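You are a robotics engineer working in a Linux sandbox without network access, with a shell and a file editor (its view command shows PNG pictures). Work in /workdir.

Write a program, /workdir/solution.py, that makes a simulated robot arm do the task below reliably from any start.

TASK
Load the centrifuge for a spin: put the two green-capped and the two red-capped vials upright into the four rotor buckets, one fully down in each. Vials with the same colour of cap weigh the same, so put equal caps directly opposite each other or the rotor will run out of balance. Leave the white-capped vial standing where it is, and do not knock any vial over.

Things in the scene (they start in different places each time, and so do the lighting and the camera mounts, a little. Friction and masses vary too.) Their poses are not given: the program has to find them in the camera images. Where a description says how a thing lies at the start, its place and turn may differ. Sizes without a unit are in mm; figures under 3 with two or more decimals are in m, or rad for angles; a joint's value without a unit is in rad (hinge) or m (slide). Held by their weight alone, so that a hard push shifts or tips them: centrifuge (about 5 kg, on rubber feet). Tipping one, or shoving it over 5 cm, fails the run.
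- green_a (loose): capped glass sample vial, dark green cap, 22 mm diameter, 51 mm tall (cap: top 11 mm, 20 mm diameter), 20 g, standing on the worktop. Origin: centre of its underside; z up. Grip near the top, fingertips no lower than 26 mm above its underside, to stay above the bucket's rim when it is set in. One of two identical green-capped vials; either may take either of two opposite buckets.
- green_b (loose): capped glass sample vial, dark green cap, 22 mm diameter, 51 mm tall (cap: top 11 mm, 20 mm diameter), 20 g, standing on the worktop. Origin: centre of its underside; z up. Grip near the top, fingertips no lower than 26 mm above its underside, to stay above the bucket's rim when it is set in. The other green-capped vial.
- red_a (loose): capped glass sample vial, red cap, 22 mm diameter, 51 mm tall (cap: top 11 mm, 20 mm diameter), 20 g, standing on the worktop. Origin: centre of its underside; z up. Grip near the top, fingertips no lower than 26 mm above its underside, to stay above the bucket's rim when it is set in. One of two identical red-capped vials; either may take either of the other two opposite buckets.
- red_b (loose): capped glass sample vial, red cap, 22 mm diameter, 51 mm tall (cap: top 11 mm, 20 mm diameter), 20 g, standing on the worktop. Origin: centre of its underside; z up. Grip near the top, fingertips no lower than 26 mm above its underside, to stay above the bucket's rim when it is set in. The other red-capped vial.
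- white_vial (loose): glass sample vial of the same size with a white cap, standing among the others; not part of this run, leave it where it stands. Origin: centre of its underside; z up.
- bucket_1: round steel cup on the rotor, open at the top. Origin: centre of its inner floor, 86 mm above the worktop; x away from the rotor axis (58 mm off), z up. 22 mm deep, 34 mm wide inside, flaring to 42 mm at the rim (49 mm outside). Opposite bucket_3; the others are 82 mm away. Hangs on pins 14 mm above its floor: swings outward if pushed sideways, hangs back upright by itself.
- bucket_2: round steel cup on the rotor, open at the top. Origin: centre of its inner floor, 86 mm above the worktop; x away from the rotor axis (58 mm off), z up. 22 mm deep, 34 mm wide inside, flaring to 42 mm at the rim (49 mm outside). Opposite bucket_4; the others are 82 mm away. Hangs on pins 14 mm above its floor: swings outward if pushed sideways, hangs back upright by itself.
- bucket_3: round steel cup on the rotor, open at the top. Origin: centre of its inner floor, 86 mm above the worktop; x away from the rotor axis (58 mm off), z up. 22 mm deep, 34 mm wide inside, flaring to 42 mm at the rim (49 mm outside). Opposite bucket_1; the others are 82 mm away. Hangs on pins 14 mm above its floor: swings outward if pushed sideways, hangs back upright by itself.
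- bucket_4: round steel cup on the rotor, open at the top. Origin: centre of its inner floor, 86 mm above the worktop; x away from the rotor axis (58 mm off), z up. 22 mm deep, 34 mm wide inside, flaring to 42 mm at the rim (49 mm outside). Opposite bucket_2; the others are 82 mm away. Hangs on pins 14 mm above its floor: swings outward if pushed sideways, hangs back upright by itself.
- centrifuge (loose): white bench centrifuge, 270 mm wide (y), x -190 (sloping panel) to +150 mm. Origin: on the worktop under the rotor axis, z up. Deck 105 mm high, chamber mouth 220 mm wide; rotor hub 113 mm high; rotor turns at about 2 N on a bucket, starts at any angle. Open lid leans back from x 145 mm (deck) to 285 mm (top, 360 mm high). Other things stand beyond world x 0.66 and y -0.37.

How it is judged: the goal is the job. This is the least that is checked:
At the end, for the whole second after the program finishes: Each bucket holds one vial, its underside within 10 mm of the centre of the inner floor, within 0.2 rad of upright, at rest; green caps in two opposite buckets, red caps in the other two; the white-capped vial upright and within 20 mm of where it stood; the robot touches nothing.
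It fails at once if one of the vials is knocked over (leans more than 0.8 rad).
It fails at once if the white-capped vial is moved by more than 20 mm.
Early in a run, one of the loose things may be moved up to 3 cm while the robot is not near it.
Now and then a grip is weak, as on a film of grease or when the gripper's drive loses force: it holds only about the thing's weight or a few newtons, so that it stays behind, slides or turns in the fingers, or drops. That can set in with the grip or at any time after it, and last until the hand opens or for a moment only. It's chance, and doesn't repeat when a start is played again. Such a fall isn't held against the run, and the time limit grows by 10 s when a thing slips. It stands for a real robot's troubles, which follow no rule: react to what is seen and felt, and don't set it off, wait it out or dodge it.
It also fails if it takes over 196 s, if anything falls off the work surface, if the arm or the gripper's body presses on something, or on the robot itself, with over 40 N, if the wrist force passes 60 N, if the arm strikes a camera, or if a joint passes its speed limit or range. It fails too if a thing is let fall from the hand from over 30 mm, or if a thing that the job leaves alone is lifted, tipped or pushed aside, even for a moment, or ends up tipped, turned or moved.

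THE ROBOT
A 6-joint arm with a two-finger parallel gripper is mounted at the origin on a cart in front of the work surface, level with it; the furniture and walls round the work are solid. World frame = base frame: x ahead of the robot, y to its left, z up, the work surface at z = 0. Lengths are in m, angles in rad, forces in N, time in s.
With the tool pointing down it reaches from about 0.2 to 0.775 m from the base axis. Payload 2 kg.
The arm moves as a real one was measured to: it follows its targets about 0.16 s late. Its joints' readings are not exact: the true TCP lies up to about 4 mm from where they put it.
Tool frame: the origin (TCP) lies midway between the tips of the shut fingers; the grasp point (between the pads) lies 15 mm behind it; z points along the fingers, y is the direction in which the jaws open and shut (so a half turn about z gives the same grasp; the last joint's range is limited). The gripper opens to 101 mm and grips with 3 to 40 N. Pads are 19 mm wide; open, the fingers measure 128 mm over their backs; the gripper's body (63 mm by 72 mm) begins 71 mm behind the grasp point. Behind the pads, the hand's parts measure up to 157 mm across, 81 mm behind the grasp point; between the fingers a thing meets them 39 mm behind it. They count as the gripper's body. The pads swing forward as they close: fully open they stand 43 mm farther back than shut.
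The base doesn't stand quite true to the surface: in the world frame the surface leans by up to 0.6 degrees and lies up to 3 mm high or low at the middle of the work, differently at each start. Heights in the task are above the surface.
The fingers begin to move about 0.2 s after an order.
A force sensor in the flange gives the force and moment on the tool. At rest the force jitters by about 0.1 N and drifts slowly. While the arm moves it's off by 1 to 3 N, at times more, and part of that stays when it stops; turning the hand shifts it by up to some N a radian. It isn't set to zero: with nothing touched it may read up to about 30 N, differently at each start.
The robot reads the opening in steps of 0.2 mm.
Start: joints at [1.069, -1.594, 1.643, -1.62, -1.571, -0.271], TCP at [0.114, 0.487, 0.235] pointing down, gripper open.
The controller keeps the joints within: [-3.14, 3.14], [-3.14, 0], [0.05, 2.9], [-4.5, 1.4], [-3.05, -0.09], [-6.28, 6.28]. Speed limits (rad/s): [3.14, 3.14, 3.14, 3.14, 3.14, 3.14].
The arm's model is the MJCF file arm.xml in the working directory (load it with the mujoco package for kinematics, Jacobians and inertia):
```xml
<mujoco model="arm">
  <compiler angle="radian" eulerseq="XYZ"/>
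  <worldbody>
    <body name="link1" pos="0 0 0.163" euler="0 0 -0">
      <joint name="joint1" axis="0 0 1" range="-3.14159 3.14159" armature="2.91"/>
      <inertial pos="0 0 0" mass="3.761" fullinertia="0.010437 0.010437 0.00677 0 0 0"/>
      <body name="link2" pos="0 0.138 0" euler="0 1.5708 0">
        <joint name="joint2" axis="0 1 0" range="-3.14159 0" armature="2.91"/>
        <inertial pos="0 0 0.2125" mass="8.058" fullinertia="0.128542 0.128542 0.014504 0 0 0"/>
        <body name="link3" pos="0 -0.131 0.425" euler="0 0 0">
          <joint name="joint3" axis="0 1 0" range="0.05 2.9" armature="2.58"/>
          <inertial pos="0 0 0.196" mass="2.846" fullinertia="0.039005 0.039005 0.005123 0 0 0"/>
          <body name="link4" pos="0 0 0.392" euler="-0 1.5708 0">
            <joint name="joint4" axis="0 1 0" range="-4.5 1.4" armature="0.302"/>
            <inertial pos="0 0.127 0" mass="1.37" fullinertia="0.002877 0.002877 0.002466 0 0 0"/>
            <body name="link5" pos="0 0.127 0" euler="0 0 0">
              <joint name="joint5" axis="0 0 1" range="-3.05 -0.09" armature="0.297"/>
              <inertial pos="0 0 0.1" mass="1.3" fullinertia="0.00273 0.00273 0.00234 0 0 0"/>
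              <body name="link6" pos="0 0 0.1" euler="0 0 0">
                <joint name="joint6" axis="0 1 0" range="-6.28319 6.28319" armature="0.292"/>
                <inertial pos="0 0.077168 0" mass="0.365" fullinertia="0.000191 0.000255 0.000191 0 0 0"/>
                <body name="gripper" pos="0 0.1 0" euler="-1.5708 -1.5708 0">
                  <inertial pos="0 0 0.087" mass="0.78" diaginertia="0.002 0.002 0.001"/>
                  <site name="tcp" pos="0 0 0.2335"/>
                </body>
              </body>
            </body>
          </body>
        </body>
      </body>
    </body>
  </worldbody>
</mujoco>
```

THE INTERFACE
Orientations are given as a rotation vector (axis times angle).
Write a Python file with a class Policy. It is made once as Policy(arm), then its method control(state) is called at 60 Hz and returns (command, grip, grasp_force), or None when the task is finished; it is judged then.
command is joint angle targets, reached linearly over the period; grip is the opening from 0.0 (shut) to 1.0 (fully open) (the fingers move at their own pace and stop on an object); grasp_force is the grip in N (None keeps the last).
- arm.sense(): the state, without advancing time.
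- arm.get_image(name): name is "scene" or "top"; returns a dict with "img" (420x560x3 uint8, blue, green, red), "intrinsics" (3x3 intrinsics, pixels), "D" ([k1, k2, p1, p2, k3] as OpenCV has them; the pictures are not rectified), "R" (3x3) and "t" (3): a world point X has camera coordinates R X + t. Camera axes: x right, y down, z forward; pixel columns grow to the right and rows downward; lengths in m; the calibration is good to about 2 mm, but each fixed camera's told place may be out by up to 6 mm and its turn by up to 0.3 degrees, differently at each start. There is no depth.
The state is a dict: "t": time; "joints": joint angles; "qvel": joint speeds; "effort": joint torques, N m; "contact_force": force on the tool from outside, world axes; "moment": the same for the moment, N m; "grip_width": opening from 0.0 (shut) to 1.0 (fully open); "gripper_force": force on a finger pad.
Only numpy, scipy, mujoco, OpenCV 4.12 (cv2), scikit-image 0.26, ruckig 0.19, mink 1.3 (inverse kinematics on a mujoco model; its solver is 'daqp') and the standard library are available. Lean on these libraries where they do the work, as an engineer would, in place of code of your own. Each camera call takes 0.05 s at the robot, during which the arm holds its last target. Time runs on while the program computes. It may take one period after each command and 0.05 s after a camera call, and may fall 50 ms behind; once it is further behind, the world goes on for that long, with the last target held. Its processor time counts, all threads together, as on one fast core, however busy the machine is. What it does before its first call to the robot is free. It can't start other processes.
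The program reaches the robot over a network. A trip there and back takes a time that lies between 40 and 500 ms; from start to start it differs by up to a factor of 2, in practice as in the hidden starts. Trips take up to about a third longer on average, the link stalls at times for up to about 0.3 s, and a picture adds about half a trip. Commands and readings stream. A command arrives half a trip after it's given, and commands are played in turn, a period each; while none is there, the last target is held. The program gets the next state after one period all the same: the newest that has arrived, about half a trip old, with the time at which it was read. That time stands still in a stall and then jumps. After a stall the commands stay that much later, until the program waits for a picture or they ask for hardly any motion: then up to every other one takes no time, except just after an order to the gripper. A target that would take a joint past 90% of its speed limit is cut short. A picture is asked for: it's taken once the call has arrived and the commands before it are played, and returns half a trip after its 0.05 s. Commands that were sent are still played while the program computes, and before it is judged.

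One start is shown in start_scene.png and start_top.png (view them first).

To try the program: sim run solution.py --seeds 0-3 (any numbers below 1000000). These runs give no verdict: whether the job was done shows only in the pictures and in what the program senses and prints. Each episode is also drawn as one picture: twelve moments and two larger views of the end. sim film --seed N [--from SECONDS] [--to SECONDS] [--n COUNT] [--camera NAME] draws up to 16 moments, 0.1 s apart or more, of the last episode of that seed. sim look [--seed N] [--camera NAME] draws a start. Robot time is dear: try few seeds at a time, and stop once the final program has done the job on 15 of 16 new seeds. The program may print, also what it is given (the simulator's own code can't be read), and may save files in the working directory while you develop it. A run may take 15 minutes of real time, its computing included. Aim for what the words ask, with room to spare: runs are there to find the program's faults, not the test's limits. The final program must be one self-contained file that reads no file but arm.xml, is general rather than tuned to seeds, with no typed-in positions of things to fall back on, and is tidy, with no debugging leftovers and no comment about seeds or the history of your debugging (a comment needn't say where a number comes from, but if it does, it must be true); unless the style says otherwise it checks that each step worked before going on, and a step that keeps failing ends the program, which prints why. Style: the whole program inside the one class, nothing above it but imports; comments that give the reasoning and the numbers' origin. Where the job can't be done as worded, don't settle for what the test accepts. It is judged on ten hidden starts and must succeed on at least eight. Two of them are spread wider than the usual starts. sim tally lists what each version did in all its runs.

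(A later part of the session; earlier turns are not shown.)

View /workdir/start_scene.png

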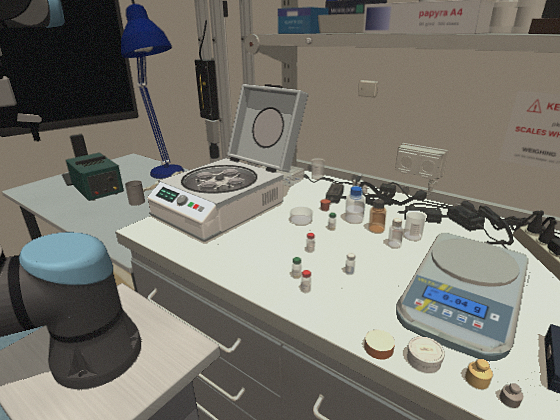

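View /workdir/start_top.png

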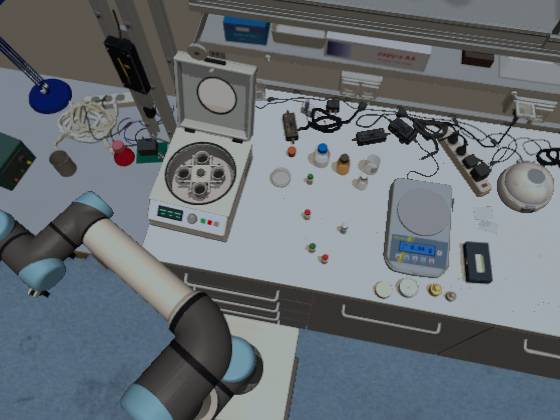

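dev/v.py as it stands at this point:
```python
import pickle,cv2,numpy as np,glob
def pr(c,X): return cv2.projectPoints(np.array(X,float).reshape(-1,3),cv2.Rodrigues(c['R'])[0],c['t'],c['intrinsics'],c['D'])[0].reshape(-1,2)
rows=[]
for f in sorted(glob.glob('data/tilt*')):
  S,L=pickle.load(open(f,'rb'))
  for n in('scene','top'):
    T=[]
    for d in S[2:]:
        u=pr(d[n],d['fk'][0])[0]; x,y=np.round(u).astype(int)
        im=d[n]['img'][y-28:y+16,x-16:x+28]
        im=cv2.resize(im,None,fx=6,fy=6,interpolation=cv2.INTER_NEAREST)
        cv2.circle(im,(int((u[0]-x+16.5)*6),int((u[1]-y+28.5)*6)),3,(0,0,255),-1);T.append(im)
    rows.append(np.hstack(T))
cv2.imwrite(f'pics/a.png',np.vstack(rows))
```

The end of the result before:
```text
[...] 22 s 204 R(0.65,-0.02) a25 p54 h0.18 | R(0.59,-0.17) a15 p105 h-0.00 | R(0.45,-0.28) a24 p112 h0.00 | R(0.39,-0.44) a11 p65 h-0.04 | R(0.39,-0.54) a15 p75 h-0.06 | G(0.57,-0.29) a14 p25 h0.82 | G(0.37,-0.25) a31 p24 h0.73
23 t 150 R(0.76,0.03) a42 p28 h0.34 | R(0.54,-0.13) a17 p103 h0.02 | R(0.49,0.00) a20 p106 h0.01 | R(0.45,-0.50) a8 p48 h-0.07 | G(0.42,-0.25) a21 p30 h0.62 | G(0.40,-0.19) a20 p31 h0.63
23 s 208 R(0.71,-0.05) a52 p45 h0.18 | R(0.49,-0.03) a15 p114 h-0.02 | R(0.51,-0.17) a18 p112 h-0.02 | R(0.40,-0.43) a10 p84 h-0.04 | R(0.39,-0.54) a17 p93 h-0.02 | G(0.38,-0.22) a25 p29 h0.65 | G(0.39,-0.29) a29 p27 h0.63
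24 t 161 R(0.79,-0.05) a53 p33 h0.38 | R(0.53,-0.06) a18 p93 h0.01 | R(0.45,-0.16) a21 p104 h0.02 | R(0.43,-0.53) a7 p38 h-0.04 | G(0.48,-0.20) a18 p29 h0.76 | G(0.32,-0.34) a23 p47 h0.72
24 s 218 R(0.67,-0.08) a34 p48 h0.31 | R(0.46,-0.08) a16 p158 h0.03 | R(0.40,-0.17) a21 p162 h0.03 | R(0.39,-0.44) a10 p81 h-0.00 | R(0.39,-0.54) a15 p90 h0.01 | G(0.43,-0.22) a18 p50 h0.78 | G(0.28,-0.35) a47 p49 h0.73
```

```bash
cd /workdir; cat > solution.py <<'E'
import itertools
from types import SimpleNamespace

import cv2
import mujoco
import numpy as np
from scipy import ndimage
from scipy.interpolate import CubicSpline
from scipy.optimize import least_squares
from scipy.spatial.transform import Rotation


class Policy:
    """Loads four vials into the centrifuge, equal caps opposite each other.

    The cameras' told poses can put a point over 10 mm off, and a vial has 6 mm of
    play in a bucket, so the robot first shows its fingertips to both cameras and
    corrects their poses. Then it repeats: stand aside, look, move one vial. Each
    step is planned from the latest look alone, so a vial that stayed behind or
    sits badly is simply dealt with again, and the last look is the final check.

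    The job is a generator that yields once per control period. A hand pose is
    [x, y, z, yaw, tilt_x, tilt_y]: the TCP, the bearing of the jaws' travel, and a
    rotation vector that leans the hand away from straight down. Units: m, rad, N, s.
    """

    class Failure(Exception):
        """The job cannot go on; the message says why."""

    RATE = 60
    CAMERAS = ("top", "scene")
    COLOURS = ("green", "red")

    # From the task description.
    STROKE = 0.101
    VIAL_WIDTH = 0.022
    BUCKET_ORBIT = 0.058
    BUCKET_FLOOR = 0.086
    BUCKET_RADIUS = 0.017
    BODY_X = (-0.19, 0.285)         # centrifuge, from its panel to the top of its lid
    BODY_Y = 0.135

    # Measured in the camera pictures.
    TIP_HALF = (0.0095, 0.012)      # half sides of the block that the shut fingertips form
    SEAL_RADIUS = 0.1143            # the black seal round the chamber mouth
    SEAL_HEIGHT = 0.106
    BORE_HEIGHT = 0.016             # where a bucket's wall cuts off the view of its dark floor
    BUTTON = (-0.158, -0.075, 0.08)  # the red button, in the centrifuge's frame

    # The cap spans 40 to 51 mm; its top is lit best, so its colour centres above the middle.
    CAP_HEIGHT = 0.0465
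    # On a vial the pads stand about 2 mm behind the TCP, so they end 30 mm above its
    # underside: 4 mm more than the task's least, and still 10 mm on the glass.
    GRIP_HEIGHT = 0.0285
    # 9 mm of play on each side, and narrow enough to pass a vial that stands 50 mm away.
    OPENING = 0.040
    # Sixty times a vial's weight, yet a vial that meets something slides in the pads.
    GRIP_FORCE = 12.0
    # A carried vial's underside then clears the caps in the rotor (137 mm) by 25 mm.
    TRAVEL_HEIGHT = 0.19
    TRIES = 4                       # failures in a row that end the job

    def __init__(self, arm):
        self.arm = arm
        self.model = mujoco.MjModel.from_xml_path("arm.xml")
        self.data = mujoco.MjData(self.model)
        self.correction = {name: np.zeros(6) for name in self.CAMERAS}
        self.plane = np.zeros(3)
        self.grip = 1.0
        self.state = self.joints = self.pose = self.home = None
        self.steps = self.job()

    def control(self, state):
        self.state = state
        try:
            next(self.steps)
        except StopIteration:
            return None
        except self.Failure as why:
            self.say(f"giving up: {why}")
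            return None
        return self.joints, self.grip, self.GRIP_FORCE

    def say(self, text):
        print(f"{self.state['t']:6.1f} s  {text}")

    # ------------------------------------------------------------------ the job

    def job(self):
        self.joints = np.array(self.state["joints"])
        position, axes = self.forward(self.joints)
        # In its start pose the arm hides neither the vials nor the rotor from the cameras.
        self.home = np.r_[position, self.bearing(axes[:, 1]), 0, 0]
        self.pose = self.home.copy()
        self.grip = 0.0
        yield
        view = yield from self.look()
        yield from self.calibrate(view)

        best, failures = -1, 0
        while True:
            view = yield from self.look()
            loaded = sum(bucket.seated for bucket in view.buckets)
            failures = 0 if loaded > best else failures + 1
            best = max(best, loaded)
            if failures >= self.TRIES:
                raise self.Failure(f"no vial got into its bucket in {failures} tries")
            if loaded == 4:
                self.say("done: four vials seated, equal caps opposite")
                return
            task = self.next_task(view)
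            if task is None:
                self.say(f"{loaded} vials are seated, but no other is to be seen")
                continue
            vial, bucket = task
            self.say(f"{loaded} seated; next the {vial.colour} vial at {vial.base.round(3)}")
            if (yield from self.pick(vial, view)):
                yield from self.load(vial, bucket, view)

    def next_task(self, view):
        """The next vial and its bucket: a badly seated one first, else the freest one."""
        for bucket in view.buckets:
            if bucket.vial and not bucket.seated:
                # Jaws that shut along the lean stand the vial up again.
                bucket.vial.yaw = self.bearing(bucket.vial.base - bucket.floor)
                return bucket.vial, bucket
        if not view.loose:
            return None
        cells = self.obstacles(view)
        for vial in view.loose:
            vial.yaw, vial.crowding = self.freest_yaw(vial, cells)
        for vial in sorted(view.loose, key=lambda vial: vial.crowding):
            held = [bucket.vial and bucket.vial.colour for bucket in view.buckets]
            fitting = [bucket for k, bucket in enumerate(view.buckets)
                       if not held[k] and held[k - 2] in (None, vial.colour)
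                       and vial.colour not in (held[k - 1], held[k - 3])]
            if fitting:
                # Far buckets first, so that a vial is seldom carried over a loaded one.
                return vial, max(fitting, key=lambda b: np.linalg.norm(b.floor - vial.base))
        raise self.Failure("no free bucket would keep the rotor in balance")

    def pick(self, vial, view):
        """Takes a standing vial up to travel height. True if it is then in the hand."""
        self.grip = self.OPENING / self.STROKE
        yaw = self.nearest_yaw(vial.yaw)
        yield from self.travel(vial.base, yaw, view)
        yield from self.move(self.above(vial.base, self.GRIP_HEIGHT + 0.035, yaw))
        yield from self.settle()
        if self.has_moved(vial):
            self.say("the vial has moved since the last look")
            yield from self.rise()
            return False
        if (yield from self.move(self.above(vial.base, self.GRIP_HEIGHT, yaw), speed=0.05,
                                 stop=self.force_guard(6.0))):
            self.say("the fingers met something on the way down")
            yield from self.rise()
            return False
        yield from self.settle()
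        yield from self.set_jaws(0.0)
        if abs(self.width() - self.VIAL_WIDTH) > 0.004:
            self.say(f"the jaws shut to {1000 * self.width():.1f} mm, which is no vial")
            yield from self.let_go()
            return False
        yield from self.rise(accel=0.4)
        return True

    def load(self, vial, bucket, view):
        """Carries the held vial to a bucket, stands it on the floor and lets go."""
        # With the jaws across the scene camera's view the cap shows between the pads.
        sight = bucket.floor - self.eye(view.scene)
        yaw = self.nearest_yaw(self.bearing(sight) + np.pi / 2)
        yield from self.travel(bucket.floor, yaw, view, accel=0.5)
        yield from self.settle()
        if not self.holding():
            self.say("the vial is no longer in the hand")
            return
        sag = self.sag(vial.colour)
        touch = self.GRIP_HEIGHT + sag
        # The heights are good to about 2 mm, so the last 4 mm are felt for; at 5 mm/s
        # the half second that the link and the arm take to stop costs under 3 mm.
        blocked = yield from self.move(self.above(bucket.floor, touch + 0.004, yaw), speed=0.05,
                                       stop=self.force_guard(5.0))
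        yield from self.settle()
        if blocked:
            self.say("the vial met something above the bucket's floor")
        else:
            felt = yield from self.creep(bucket.floor[2] + self.GRIP_HEIGHT - 0.003)
            height = 1000 * (self.pose[2] - bucket.floor[2] - self.GRIP_HEIGHT)
            self.say(f"sag {1000 * sag:.1f} mm; floor {'felt' if felt else 'not felt'} "
                     f"at {height:+.1f} mm")
        yield from self.let_go()

    def let_go(self):
        yield from self.set_jaws(self.OPENING)
        yield from self.rise()

    # -------------------------------------------------------------- calibration

    def calibrate(self, view):
        """Corrects both cameras' poses so that they see the fingertips where the arm has them."""
        sightings = {name: [] for name in self.CAMERAS}
        for pose in self.showing_poses(view):
            yield from self.move(pose)
            yield from self.settle()
            position, axes = self.forward(self.state["joints"])
            for name in self.CAMERAS:
                shot = self.shoot(name)
                sightings[name].append((position, self.find_tip(shot, position, axes)))
        for name in self.CAMERAS:
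            told = getattr(view, name).told
            points, pixels = map(np.array, zip(*sightings[name]))
            # Spreads of the told turn and place, and of one sighting in pixels.
            prior, noise = np.repeat([0.003, 0.004], 3), 0.25

            def errors(x):
                return self.project(self.camera(told, x * prior), points) - pixels

            def residuals(x, used):
                return np.r_[errors(x)[used].ravel() / noise, x]

            # A sighting spoilt by a dark background is found by a robust fit and left out.
            x = np.zeros(6)
            for loss in ("soft_l1", "cauchy"):
                x = least_squares(residuals, x, loss=loss, args=(slice(None),)).x
            good = np.linalg.norm(errors(x), axis=1) < 0.9
            if good.sum() < 3:
                raise self.Failure(f"the {name} camera's sightings of the fingertips disagree")
            x = least_squares(residuals, x, args=(good,)).x
            self.correction[name] = x * prior
            self.say(f"{name} camera: {good.sum()} of {len(good)} sightings fit "
                     f"to {np.sqrt(np.mean(errors(x)[good] ** 2)):.2f} px")

    def showing_poses(self, view):
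        """Six poses over the work that show the black fingertips against a light background."""
        # Straight down, the wrist hides the fingers from the top camera. Leaning 0.6 rad
        # across the scene camera's view shows them to both.
        heading = self.bearing(view.scene.R[2])
        lean = np.r_[self.nearest_yaw(heading + np.pi / 2), 0.6 * self.unit(heading)[:2]]
        # The tips stay in front of the rotor axis, which keeps the leaning hand off the lid.
        far = view.centre[0] - 0.02
        right = min([vial.base[1] for vial in view.loose] + [view.centre[1] - 0.4])
        dimmest = [ndimage.minimum_filter(shot.grey, 15) for shot in (view.top, view.scene)]
        offsets = np.array(list(itertools.product(
            np.arange(-0.1, 0.001, 0.02), np.arange(-0.04, 0.041, 0.02), (0.18, 0.2, 0.22))))
        poses = []
        for k, y in enumerate(np.linspace(view.centre[1], right, 6)):
            points = offsets + [far, y, 0]
            light = np.min([self.sample(image, self.project(shot, points))
                            for image, shot in zip(dimmest, (view.top, view.scene))], axis=0)
            wanted = [far - 0.08 * (k % 2), y, 0.18]
            score = np.minimum(light, 110) - 300 * np.linalg.norm(points - wanted, axis=1)
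            poses.append(np.r_[points[score.argmax()], lean])
        return poses

    def find_tip(self, shot, position, axes):
        """The pixel of the TCP, from the outline of the last 20 mm of the shut fingers."""
        x, y = self.TIP_HALF
        block = np.array(list(itertools.product((-x, x), (-y, y), (-0.06, 0.0))))
        points, normals, depth = self.outline(self.project(shot, position + block @ axes.T),
                                              block[:, 2])
        near = depth > -0.02
        return self.project(shot, position) + self.fit_dark(shot, points[near], normals[near], 8)

    # --------------------------------------------------------------- perception

    def look(self):
        """Stands aside and finds the centrifuge, its buckets and the coloured vials."""
        if not np.allclose(self.pose, self.home):
            yield from self.move(self.home)
            yield from self.settle()
        for _ in range(self.TRIES):
            view = self.survey(self.shoot("top"), self.shoot("scene"))
            if view:
                return view
            yield from self.wait(0.5)
        raise self.Failure("the centrifuge is not to be seen")

    def survey(self, top, scene):
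        view = SimpleNamespace(top=top, scene=scene)
        seal = self.find_seal(top, scene)
        if seal is None:
            return None
        view.centre = seal - [0, 0, self.SEAL_HEIGHT]
        view.yaw = self.find_body_yaw(view)
        if view.yaw is None:
            return None
        vials = [vial for colour in self.COLOURS for vial in self.find_vials(view, colour)]
        view.loose = [vial for vial in vials if not vial.in_rotor]
        self.fit_surface([view.centre] + [vial.base for vial in view.loose if vial.scene_pixel
                                          is not None])
        # The top camera looks down steeply, so its ray and the surface place a vial best.
        for vial in view.loose:
            level = self.surface(vial.base) + self.CAP_HEIGHT
            vial.base = self.on_level(top, vial.top_pixel, level) - [0, 0, self.CAP_HEIGHT]
        view.buckets = self.find_buckets(view, [vial for vial in vials if vial.in_rotor])
        return view

    def find_seal(self, top, scene):
        """The centre of the chamber's black seal, or None."""
        # Seen from straight above at its own height the seal is a circle of known size.
        cell = 0.002
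        grid = np.stack(np.meshgrid(np.arange(0.2, 0.85, cell), np.arange(-0.3, 0.6, cell),
                                    [self.SEAL_HEIGHT]), axis=-1)[:, :, 0]
        plan = self.sample(top.grey, self.project(top, grid))
        lines = np.minimum(cv2.morphologyEx(plan, cv2.MORPH_BLACKHAT, np.ones((7, 7))), 30)
        ring = cv2.circle(np.zeros((121, 121), np.float32), (60, 60),
                          round(self.SEAL_RADIUS / cell), 1, 2)
        match = cv2.filter2D(lines, -1, ring / ring.sum())
        if match.max() < 10:
            return None
        centre = grid.reshape(-1, 3)[match.argmax()]
        pixels = []
        for shot in (top, scene):
            points, normals, _ = self.outline(
                self.project(shot, self.circle(centre, self.SEAL_RADIUS, 60)), step=2.0)

            def darkness(shift):
                inner, line, outer = (self.sample(shot.grey, points + shift + side * normals)
                                      for side in (-2, 0, 2))
                return (np.minimum(inner, outer) - line).mean(axis=-1)

            pixels.append(self.project(shot, centre) + self.best_shift(darkness, 8))
        return self.triangulate(top, pixels[0], scene, pixels[1])[0]

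    def find_body_yaw(self, view):
        """Which way the centrifuge faces, from the red button on its panel, or None."""
        for pixel, _ in self.blobs(view.top, "red"):
            offset = self.on_level(view.top, pixel, view.centre[2] + self.BUTTON[2]) - view.centre
            yaw = self.wrap(self.bearing(offset) - self.bearing(self.BUTTON), 2 * np.pi)
            if abs(np.hypot(*offset[:2]) - np.hypot(*self.BUTTON[:2])) < 0.02 and abs(yaw) < 0.8:
                return yaw
        return None

    def find_vials(self, view, colour):
        """The (at most two) vials with caps of one colour, on the worktop or in the rotor."""
        top, scene = view.top, view.scene
        partners = [pixel for pixel, _ in self.blobs(scene, colour)]
        vials = []
        for pixel, area in self.blobs(top, colour):
            cap = self.on_level(top, pixel, view.centre[2] + self.BUCKET_FLOOR + self.CAP_HEIGHT)
            in_rotor = np.hypot(*(cap - view.centre)[:2]) < self.SEAL_RADIUS - 0.02
            if not in_rotor:
                panel = self.on_level(top, pixel, view.centre[2] + self.BUTTON[2])
                cap = self.on_level(top, pixel, self.surface(cap) + self.CAP_HEIGHT)
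                # The task puts the other things beyond x 0.66 and y -0.37; the margin is
                # for a vial that was moved.
                if (self.body_distance(view, panel) == 0
                        or not (0.2 < cap[0] < 0.72 and -0.43 < cap[1] < view.centre[1])):
                    continue
            # A cap shows about 375 mm^2 to the top camera, 310 of them its bright top.
            size = area * (np.linalg.norm(cap - self.eye(top)) / top.K[0, 0]) ** 2 / 250e-6
            if not 0.5 < size < 1.7:
                continue
            vial = SimpleNamespace(colour=colour, in_rotor=in_rotor, top_pixel=pixel,
                                   scene_pixel=None, doubt=abs(np.log(size)) + 1)
            nearest = 0.015
            level = cap[2]
            for partner in partners:
                point, gap = self.triangulate(top, pixel, scene, partner)
                miss = max(abs(point[2] - level), 3 * gap)
                if miss < nearest:
                    nearest, cap, vial.scene_pixel = miss, point, partner
            vial.doubt -= vial.scene_pixel is not None
            vial.base = cap - [0, 0, self.CAP_HEIGHT]
            vials.append(vial)
        return sorted(vials, key=lambda vial: vial.doubt)[:2]

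    def find_buckets(self, view, vials):
        """The four buckets in order round the rotor, each with the vial it holds."""
        top = view.top
        hub = view.centre + [0, 0, self.BUCKET_FLOOR]
        quarter = np.arange(4) * np.pi / 2

        def floors(angle):
            return hub + self.BUCKET_ORBIT * self.unit(angle + quarter)

        def vial_in(floor):
            return next((v for v in vials if np.hypot(*(v.base - floor)[:2]) < 0.03), None)

        def shade(angle):
            patches = [self.circle(floor + [0, 0, self.BORE_HEIGHT / 2], radius, 12)
                       for floor in floors(angle) for radius in (0.004, 0.009)]
            return self.sample(top.grey, self.project(top, np.array(patches))).mean()

        # Roughly from the caps in the rotor, or else from where the four floors are darkest.
        if vials:
            angle = np.angle(sum(np.exp(4j * self.bearing(v.base - hub)) for v in vials)) / 4
        else:
            angle = min(np.radians(np.arange(0, 90, 2)), key=shade)
        # Then finely from the outline of what the camera sees of each empty floor.
        turns = []
        for floor in floors(angle):
            if not vial_in(floor):
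                discs = [self.project(top, self.circle(floor + [0, 0, z], self.BUCKET_RADIUS, 16))
                         for z in (0, self.BORE_HEIGHT)]
                lens = cv2.intersectConvexConvex(*np.float32(discs))[1][:, 0]
                shift = self.fit_dark(top, *self.outline(lens)[:2], 3)
                seen = self.on_level(top, self.project(top, floor) + shift, floor[2])
                turns.append(self.wrap(self.bearing(seen - hub) - angle, np.pi / 2))
        buckets = []
        for floor in floors(angle + (np.median(turns) if turns else 0)):
            vial = vial_in(floor)
            # An upright vial has 6 mm of play; one caught on the flare stands over 10 mm high.
            seated = bool(vial and np.hypot(*(vial.base - floor)[:2]) < 0.007
                          and abs(vial.base[2] - floor[2]) < 0.006)
            buckets.append(SimpleNamespace(floor=floor, vial=vial, seated=seated))
        return buckets

    def fit_surface(self, points):
        """Refits the worktop's plane, held to the few mm and 0.6 degrees that the task allows."""
        points = np.array(points)
        rows = np.c_[np.ones(len(points)), points[:, :2] - points[:, :2].mean(axis=0)]
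        fit = least_squares(
            lambda x: np.r_[rows @ x - points[:, 2] / 0.001, x / [4.0, 6.0, 6.0]],
            np.zeros(3), loss="soft_l1").x * 0.001
        self.plane = np.r_[fit[0] - fit[1:] @ points[:, :2].mean(axis=0), fit[1:]]

    def surface(self, point):
        return self.plane[0] + self.plane[1:] @ point[:2]

    def body_distance(self, view, points):
        """How far points lie outside the centrifuge's outline, lid included."""
        offset = points - view.centre
        x, y = offset @ self.unit(view.yaw), offset @ self.unit(view.yaw + np.pi / 2)
        return np.hypot(x - np.clip(x, *self.BODY_X), y - np.clip(y, -self.BODY_Y, self.BODY_Y))

    def obstacles(self, view):
        """Rows of (x, y, height) for the places where something stands on the worktop."""
        # Something stands where the column above the worktop differs from the worktop in
        # both pictures. Shadows lie flat, so they fill no column.
        levels = np.arange(0.005, 0.11, 0.01)
        grid = np.stack(np.meshgrid(np.arange(0.2, 0.8, 0.004), np.arange(-0.5, 0.3, 0.004),
                                    [0.0]), axis=-1).reshape(-1, 3)
        grid = grid[np.min([np.hypot(*(grid - v.base)[:, :2].T) for v in view.loose], 0) < 0.16]
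        filled = np.ones((len(grid), len(levels)), bool)
        for shot in (view.top, view.scene):
            smooth = cv2.GaussianBlur(shot.told["img"], (0, 0), 0.7)
            ground = cv2.medianBlur(smooth, 51).astype(np.float32)
            unlike = (np.abs(smooth - ground) > 0.07 * ground).any(axis=2)
            mask = cv2.morphologyEx(np.float32(unlike), cv2.MORPH_CLOSE, np.ones((3, 3)))
            columns = grid[:, None] + levels[:, None] * [0, 0, 1]
            filled &= self.sample(mask, self.project(shot, columns)) > 0.5
        # Glass leaves gaps, so a column only ends at its second empty level.
        height = (filled * (np.cumsum(~filled, axis=1) < 2) * levels).max(axis=1)
        height[self.body_distance(view, grid) == 0] = levels[-1]
        return np.c_[grid[:, :2], height][height > 0.02]

    def freest_yaw(self, vial, cells):
        """The jaws' bearing that keeps the open hand farthest from other things, and its cost."""
        offset = cells[:, :2] - vial.base[:2]
        others = np.hypot(*offset.T) > 0.02
        offset, height = offset[others], cells[others, 2]
        # From 30 mm above the pads' ends the knuckles stand out 16 mm beyond the pads' backs.
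        reach = self.OPENING / 2 + np.where(height > 0.055, 0.030, 0.014)
        yaws = np.radians(np.arange(0, 180, 5))
        along = np.abs(self.unit(yaws)[:, :2] @ offset.T) - reach
        across = np.abs(self.unit(yaws + np.pi / 2)[:, :2] @ offset.T) - 0.012
        gap = np.hypot(np.maximum(along, 0), np.maximum(across, 0))
        cost = np.exp(-gap / 0.008).sum(axis=1)
        return yaws[cost.argmin()], cost.min()

    def has_moved(self, vial):
        """Whether the scene camera now has the vial's cap somewhere else than at the last look."""
        if vial.scene_pixel is None:
            return False
        misses = [np.linalg.norm(pixel - vial.scene_pixel)
                  for pixel, _ in self.blobs(self.shoot("scene"), vial.colour)]
        # A cap that has vanished altogether is in the hand's shadow or behind a finger.
        return 1.5 < min(misses, default=0) < 15

    def sag(self, colour):
        """How far the held vial has slid down the pads; the most it can if its cap is hidden."""
        most = 0.02
        shot = self.shoot("scene")
        slides = np.arange(-0.005, most, 0.0005)
        tcp = self.forward(self.state["joints"])[0]
        track = self.project(shot, tcp + np.outer(self.CAP_HEIGHT - self.GRIP_HEIGHT - slides,
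                                                  [0, 0, 1]))
        for pixel, _ in self.blobs(shot, colour):
            misses = np.linalg.norm(track - pixel, axis=1)
            if misses.min() < 2:
                return max(slides[misses.argmin()], 0.0)
        return most

    # ------------------------------------------------------- pictures and rays

    def shoot(self, name):
        shot = self.camera(self.arm.get_image(name), self.correction[name])
        return self.develop(shot)

    def develop(self, shot):
        """Adds a lightly smoothed grey picture, and a colour one in which the worktop is neutral."""
        image = cv2.GaussianBlur(np.float32(shot.told["img"]), (0, 0), 0.6)
        shot.grey = image.mean(axis=2)
        # Most of the bench in front of the robot is bare white worktop.
        patch = np.stack(np.meshgrid(np.linspace(0.35, 0.6, 15), np.linspace(-0.35, 0, 15), [0]), -1)
        u, v = self.project(shot, patch.reshape(-1, 3)).round().astype(int).T
        white = np.median(image[v, u], axis=0)
        shot.colour = image * (white.mean() / white)
        return shot

    @staticmethod
    def camera(told, correction):
        """A camera as told, then turned about its own centre and shifted, in its own axes."""
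        turn = Rotation.from_rotvec(correction[:3]).as_matrix()
        return SimpleNamespace(told=told, K=told["intrinsics"], D=told["D"],
                               R=turn @ told["R"], t=turn @ told["t"] + correction[3:])

    @staticmethod
    def eye(shot):
        return -shot.R.T @ shot.t

    @staticmethod
    def project(shot, points):
        """Pixels of world points. OpenCV's lens model, without the Jacobian that cv2 spends time on."""
        local = points @ shot.R.T + shot.t
        x, y = local[..., 0] / local[..., 2], local[..., 1] / local[..., 2]
        k1, k2, p1, p2, k3 = shot.D
        r2 = x * x + y * y
        radial = 1 + r2 * (k1 + r2 * (k2 + r2 * k3))
        u = x * radial + 2 * p1 * x * y + p2 * (r2 + 2 * x * x)
        v = y * radial + 2 * p2 * x * y + p1 * (r2 + 2 * y * y)
        return np.stack([u, v], axis=-1) * np.diag(shot.K)[:2] + shot.K[:2, 2]

    @staticmethod
    def ray(shot, pixel):
        flat = cv2.undistortPoints(np.float64(pixel).reshape(1, 1, 2), shot.K, shot.D)
        return shot.R.T @ np.r_[flat.ravel(), 1]

    def on_level(self, shot, pixel, z):
        eye, ray = self.eye(shot), self.ray(shot, pixel)
        return eye + ray * (z - eye[2]) / ray[2]

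    def triangulate(self, top, top_pixel, scene, scene_pixel):
        """The point midway between two rays where they pass closest, and the gap between them."""
        eyes = np.array([self.eye(top), self.eye(scene)])
        rays = np.array([self.ray(top, top_pixel), self.ray(scene, scene_pixel)])
        lengths = np.linalg.lstsq(rays.T * [1, -1], eyes[1] - eyes[0], rcond=None)[0]
        ends = eyes + lengths[:, None] * rays
        return ends.mean(axis=0), np.linalg.norm(ends[0] - ends[1])

    @staticmethod
    def sample(image, pixels):
        return ndimage.map_coordinates(image, [pixels[..., 1], pixels[..., 0]], order=1,
                                       mode="nearest")

    @staticmethod
    def blobs(shot, colour):
        """Centre and area, in pixels, of each patch that has a cap's colour."""
        blue, green, red = cv2.split(shot.colour)
        # Red caps measure 80 or more, green ones 17 or more. The bench's orange and amber
        # things have more green than blue, which the second term counts against them.
        if colour == "red":
            strength, least = red - green - 1.5 * np.maximum(green - blue, 0), 25
        else:
            strength, least = green - np.maximum(red, blue), 9
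        labels, _ = ndimage.label(strength > least)
        found = []
        for label, box in enumerate(ndimage.find_objects(labels), 1):
            patch = np.where(labels[box] == label, strength[box], 0)
            core = patch > patch.max() / 2
            if not 6 <= core.sum() <= 90 or patch.max() < 1.4 * least:
                continue
            b, g, r = shot.colour[box][core].mean(axis=0)
            # Hue as (g - b) / |r - g|: near 0 on red caps, 0.55 to 0.8 on green ones.
            if g - b > (0.14 if colour == "red" else 1.2) * abs(r - g):
                continue
            # Capped weights make the shaded side of a cap count nearly as much as its top.
            row, column = ndimage.center_of_mass(np.minimum(patch, 0.6 * patch.max()))
            found.append((np.array([column + box[1].start, row + box[0].start]), core.sum()))
        return found

    @staticmethod
    def outline(corners, values=None, step=0.5):
        """Points along the corners' convex hull, their outward normals, and interpolated values."""
        order = cv2.convexHull(np.float32(corners), returnPoints=False).ravel()
        loop = np.r_[order, order[0]]
        sides = np.diff(corners[loop], axis=0)
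        lengths = np.linalg.norm(sides, axis=1)
        marks = np.r_[0, np.cumsum(lengths)]
        at = np.arange(step / 2, marks[-1], step)
        side = np.searchsorted(marks, at) - 1
        points = np.stack([np.interp(at, marks, axis) for axis in corners[loop].T], axis=1)
        normals = sides[side, ::-1] * [1, -1] / lengths[side, None]
        return points, normals, None if values is None else np.interp(at, marks, values[loop])

    def fit_dark(self, shot, points, normals, reach):
        """The shift that lays an outline on the edge of a dark shape."""
        def contrast(shift):
            step = (self.sample(shot.grey, points + shift + 0.7 * normals)
                    - self.sample(shot.grey, points + shift - 0.7 * normals))
            # The root keeps one bright stretch of background from outvoting the rest.
            return (np.sign(step) * (np.sqrt(np.abs(step) + 4) - 2)).mean(axis=-1)

        return self.best_shift(contrast, reach)

    @staticmethod
    def best_shift(score, reach):
        """The shift within reach, in pixels, that scores highest; coarse to fine."""
        best = np.zeros(2)
        for step, count in ((1.0, reach), (0.3, 4), (0.07, 4)):
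            ticks = step * np.arange(-count, count + 1)
            shifts = best + np.stack(np.meshgrid(ticks, ticks), axis=-1).reshape(-1, 2)
            best = shifts[score(shifts[:, None]).argmax()]
        return best

    # ----------------------------------------------------------------- geometry

    @staticmethod
    def unit(bearing):
        return np.stack([np.cos(bearing), np.sin(bearing), np.zeros_like(bearing)], axis=-1)

    @staticmethod
    def bearing(vector):
        return np.arctan2(vector[1], vector[0])

    @staticmethod
    def wrap(angle, period):
        return (angle + period / 2) % period - period / 2

    def circle(self, centre, radius, count):
        return centre + radius * self.unit(np.linspace(0, 2 * np.pi, count, endpoint=False))

    def nearest_yaw(self, yaw):
        """Of the two turns that give the same grasp, the one nearer to the present turn."""
        return self.pose[3] + self.wrap(yaw - self.pose[3], np.pi)

    @staticmethod
    def above(point, height, yaw):
        return np.r_[point[:2], point[2] + height, yaw, 0, 0]

    def axes(self, pose):
        jaws, down = self.unit(pose[3]), np.array([0, 0, -1.0])
        lean = Rotation.from_rotvec([pose[4], pose[5], 0]).as_matrix()
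        return lean @ np.c_[np.cross(jaws, down), jaws, down]

    def forward(self, joints):
        self.data.qpos[:] = joints
        mujoco.mj_kinematics(self.model, self.data)
        return self.data.site_xpos[0].copy(), self.data.site_xmat[0].reshape(3, 3).copy()

    def inverse(self, pose, joints):
        """Newton steps from nearby joint angles, which keeps the arm in its posture."""
        goal, jacobian = self.axes(pose), np.zeros((6, 6))
        for _ in range(10):
            position, axes = self.forward(joints)
            error = np.r_[pose[:3] - position, Rotation.from_matrix(goal @ axes.T).as_rotvec()]
            if np.abs(error).max() < 1e-5:
                low, high = self.model.jnt_range.T
                if np.all((low + 0.03 < joints) & (joints < high - 0.03)):
                    return joints
                break
            mujoco.mj_comPos(self.model, self.data)
            mujoco.mj_jacSite(self.model, self.data, jacobian[:3], jacobian[3:], 0)
            joints = joints + np.linalg.solve(jacobian, error)
        raise self.Failure(f"the arm cannot reach {pose[:3].round(3)}")

    # ------------------------------------------------------------------- motion

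    def move(self, goal, speed=0.6, accel=1.2, stop=None):
        """A straight minimum-jerk move of the hand. True if stop() cut it short."""
        start = self.pose
        distance = np.linalg.norm(goal[:3] - start[:3])
        marks = np.linspace(0, 1, 4 + int(distance / 0.04 + np.abs(goal - start)[3:].max() / 0.2))
        knots = [self.joints]
        for mark in marks[1:]:
            knots.append(self.inverse(start + mark * (goal - start), knots[-1]))
        path = CubicSpline(marks, knots)
        # Minimum jerk peaks at 1.875 times the mean speed and at 5.77 d / T^2 acceleration.
        # The joints are kept to 2 rad/s, two thirds of their limit.
        turn = np.abs(path(marks, 1)).max()
        duration = max(1.875 * distance / speed, np.sqrt(5.77 * distance / accel),
                       1.875 * turn / 2.0, np.sqrt(5.77 * turn / 5.0), 0.2)
        for u in np.linspace(0, 1, int(duration * self.RATE) + 1)[1:]:
            s = u ** 3 * (10 - 15 * u + 6 * u * u)
            self.joints, self.pose = path(s), start + s * (goal - start)
            yield
            if stop and stop():
                return True
        return False

    def rise(self, accel=1.2):
        yield from self.move(np.r_[self.pose[:2], self.TRAVEL_HEIGHT, self.pose[3:]], accel=accel)

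    def travel(self, point, yaw, view, accel=1.2):
        """Goes over a point at travel height, round the lid's corner if that is in the way."""
        goal = np.r_[point[:2], self.TRAVEL_HEIGHT, yaw, 0, 0]
        ahead, left = self.unit(view.yaw), self.unit(view.yaw + np.pi / 2)
        line = np.linspace(self.pose[:3], goal[:3], 30) - view.centre
        # The lid rises from 145 mm behind the axis; the hand is about 50 mm in radius.
        if np.any((line @ ahead > 0.085) & (np.abs(line @ left) < self.BODY_Y + 0.06)):
            corner = view.centre + 0.03 * ahead - (self.BODY_Y + 0.08) * left
            yield from self.move(np.r_[corner[:2], goal[2:]], accel=accel)
        yield from self.move(goal, accel=accel)

    def creep(self, lowest):
        """Lowers the hand at 5 mm/s until it feels support or gets to lowest. True if it felt it."""
        yield from self.wait(0.1)
        free = self.state["contact_force"][2]
        while self.state["contact_force"][2] - free < 2.0:
            if self.pose[2] > lowest:
                self.pose = self.pose - [0, 0, 0.005 / self.RATE, 0, 0, 0]
                self.joints = self.inverse(self.pose, self.joints)
            elif self.arrived():
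                return False
            yield
        # The commands have run on since the touch; go back to where it was felt.
        touched = self.forward(self.state["joints"])[0][2]
        yield from self.move(np.r_[self.pose[:2], touched, self.pose[3:]])
        return True

    def force_guard(self, limit):
        """A test for a force that differs from the present reading, since the sensor has no zero."""
        free = np.array(self.state["contact_force"])
        return lambda: np.linalg.norm(self.state["contact_force"] - free) > limit

    def arrived(self):
        return (np.abs(self.state["joints"] - self.joints).max() < 5e-4
                and np.abs(self.state["qvel"]).max() < 0.02)

    def settle(self):
        """Waits until the readings, which come late by a varying time, show the arm at its target."""
        for _ in range(3 * self.RATE):
            if self.arrived():
                return
            yield

    def wait(self, seconds):
        for _ in range(round(seconds * self.RATE)):
            yield

    def width(self):
        return self.state["grip_width"] * self.STROKE

    def holding(self):
        return self.width() > 0.015

    def set_jaws(self, width):
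        """Orders an opening and waits until the fingers have moved and come to rest."""
        self.grip = width / self.STROKE
        before = last = self.width()
        since = began = self.state["t"]
        while self.state["t"] - began < 3:
            yield
            if abs(self.width() - last) > 0.0003:
                last, since = self.width(), self.state["t"]
            if abs(last - before) > 0.003 and self.state["t"] - since > 0.2:
                return
E
cat > dev/tail.py <<'E'

import pickle
_P=Policy
class Policy(_P):
    def __init__(s,arm):
        super().__init__(arm); s.log=[]; s.shots=[]; s.said=[]
    def shoot(s,name):
        r=super().shoot(name); s.shots.append((name,r.told,s.correction[name].copy(),dict(s.state),s.pose.copy())); return r
    def say(s,t):
        super().say(t); s.said.append((s.state['t'],t))
    def dump(s):
        tag=int(s.shots[0][1]['t'][0]*-1e6)%100000
        import time; f='/workdir/data/r%d_%d.pkl'%(tag,len(s.log)); print('saved',f)
        pickle.dump((s.shots,s.log,s.said),open(f,'wb'))
    def control(s,st):
        try: r=super().control(st)
        except Exception:
            s.dump(); raise
        s.log.append((st,s.pose.copy(),s.grip))
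        if r is None: s.dump()
        return r
E
cat > dev/off.py <<'E'
import sys,pickle,glob,time,cv2,numpy as np
sys.path.insert(0,'.')
from solution import Policy
np.set_printoptions(precision=4,suppress=True,linewidth=160)
rows=[]
for f in sorted(glob.glob('data/tilt*')):
    S=pickle.load(open(f,'rb'))[0]; p=Policy(None); p.state=S[0]['st']; p.pose=np.array([0,0,0,-.23,0,0])
    def mk(i): return [p.develop(p.camera(S[i][n],p.correction[n])) for n in p.CAMERAS]
    t=time.time(); v=p.survey(*mk(0)); print(time.time()-t, v.centre,v.yaw,[x.base for x in v.loose]); print(np.array(p.showing_poses(v)))
    it=iter(S[2:]); cur={}
    def mv(pose): cur['d']=next(it); p.state=cur['d']['st']; yield
    p.move=mv; p.settle=lambda:iter(()); p.shoot=lambda n:p.develop(p.camera(cur['d'][n],np.zeros(6))); p.showing_poses=lambda v:range(7)
    list(p.calibrate(v)); print(p.correction)
    for i in(0,1):
        v=p.survey(*mk(i)); print(v.centre,v.yaw,p.plane)
    for x in v.loose: print(x.colour,x.base,x.doubt,x.scene_pixel is not None and p.triangulate(v.top,x.top_pixel,v.scene,x.scene_pixel))
    print([b.floor for b in v.buckets])
    t=time.time(); p.next_task(v); print(time.time()-t,[(round(x.yaw,2),round(x.crowding,1)) for x in v.loose])
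E
python dev/off.py
```

```text
0.4164457321166992 [0.4509 0.2184 0.0061] -0.058216973948512774 [array([ 0.3947, -0.2862,  0.0083]), array([ 0.38  , -0.2223,  0.0081]), array([ 0.4724, -0.0327,  0.0072]), array([ 0.5122, -0.1722,  0.0078])]
[[ 0.4309  0.2584  0.2    -0.9016  0.4706  0.3722]
 [ 0.3509  0.0775  0.18   -0.9016  0.4706  0.3722]
 [ 0.4309 -0.0034  0.22   -0.9016  0.4706  0.3722]
 [ 0.3509 -0.1243  0.2    -0.9016  0.4706  0.3722]
 [ 0.3909 -0.1853  0.18   -0.9016  0.4706  0.3722]
 [ 0.3709 -0.3062  0.18   -0.9016  0.4706  0.3722]]
  23.8 s  top camera: 7 of 7 sightings fit to 0.17 px
  23.8 s  scene camera: 7 of 7 sightings fit to 0.21 px
{'top': array([0.0001, 0.0027, 0.0047, 0.003 , 0.0001, 0.0004]), 'scene': array([ 0.0021,  0.0006,  0.002 , -0.0004,  0.0022, -0.001 ])}
[0.4523 0.2247 0.0026] -0.06697828907041936 [ 0.0045 -0.0015 -0.0047]
[0.4523 0.2247 0.0026] -0.06721722748897108 [ 0.0045 -0.0016 -0.0042]
green [ 0.3958 -0.2801  0.005 ] 0.07806105253819973 (array([ 0.396 , -0.2803,  0.0515]), np.float64(0.000515025945400195))
green [ 0.3807 -0.216   0.0048] 0.18532192612585985 (array([ 0.3805, -0.216 ,  0.0518]), np.float64(0.00011369365345460297))
red [ 0.4724 -0.0254  0.0038] 0.14098856802230864 (array([ 0.4722, -0.0253,  0.0504]), np.float64(0.0002614136938295429))
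red [ 0.513  -0.165   0.0043] 0.28847891247389645 (array([ 0.5132, -0.1651,  0.0506]), np.float64(0.0002749941487982352))
[array([0.506 , 0.2466, 0.0886]), array([0.4305, 0.2785, 0.0886]), array([0.3986, 0.2029, 0.0886]), array([0.4741, 0.171 , 0.0886])]
0.1290147304534912 [(np.float64(1.75), np.float64(17.1)), (np.float64(2.53), np.float64(6.9)), (np.float64(0.17), np.float64(5.3)), (np.float64(2.09), np.float64(35.3))]
0.361039400100708 [ 0.4562  0.2345 -0.0045] 0.054597251520983825 [array([ 0.2991, -0.3327, -0.0071]), array([ 0.4608, -0.1956, -0.0062]), array([ 0.4286, -0.1515, -0.0061]), array([ 0.5015, -0.0514, -0.0056])]
[[ 0.4362  0.2145  0.18   -0.9406  0.4847  0.3536]
 [ 0.3562  0.121   0.18   -0.9406  0.4847  0.3536]
 [ 0.4362  0.0076  0.22   -0.9406  0.4847  0.3536]
 [ 0.4162 -0.1058  0.2    -0.9406  0.4847  0.3536]
 [ 0.4362 -0.1793  0.18   -0.9406  0.4847  0.3536]
 [ 0.3562 -0.3327  0.18   -0.9406  0.4847  0.3536]]
  24.9 s  top camera: 7 of 7 sightings fit to 0.15 px
  24.9 s  scene camera: 6 of 7 sightings fit to 0.23 px
{'top': array([-0.0019, -0.003 ,  0.002 , -0.0043,  0.002 ,  0.0025]), 'scene': array([-0.0031,  0.001 , -0.0033, -0.0051,  0.0023,  0.0014])}
[0.457  0.2258 0.0047] 0.0658819802200945 [0.0013 0.0025 0.0089]
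[0.457  0.2258 0.0047] 0.06574583885922847 [0.0014 0.0021 0.0092]
green [ 0.3043 -0.3408 -0.0011] 0.09260160674287832 (array([ 0.3041, -0.3404,  0.0451]), np.float64(0.0012024300126726212))
green [ 0.4656 -0.2037  0.0005] 0.3406543695046851 (array([ 0.4651, -0.2033,  0.0472]), np.float64(0.0009881272663416502))
red [ 0.4331 -0.1597  0.0009] 0.09901407548663643 (array([ 0.4329, -0.1594,  0.0474]), np.float64(0.0006966125118708077))
red [ 0.5056 -0.0598  0.0019] 0.26204280849193484 (array([ 0.5053, -0.0596,  0.0485]), np.float64(0.0007792643832069471))
[array([0.5133, 0.2397, 0.0907]), array([0.443 , 0.2821, 0.0907]), array([0.4007, 0.2119, 0.0907]), array([0.4709, 0.1695, 0.0907])]
0.12206101417541504 [(np.float64(1.75), np.float64(6.5)), (np.float64(1.05), np.float64(2.5)), (np.float64(2.97), np.float64(7.1)), (np.float64(2.01), np.float64(1.5))]
```

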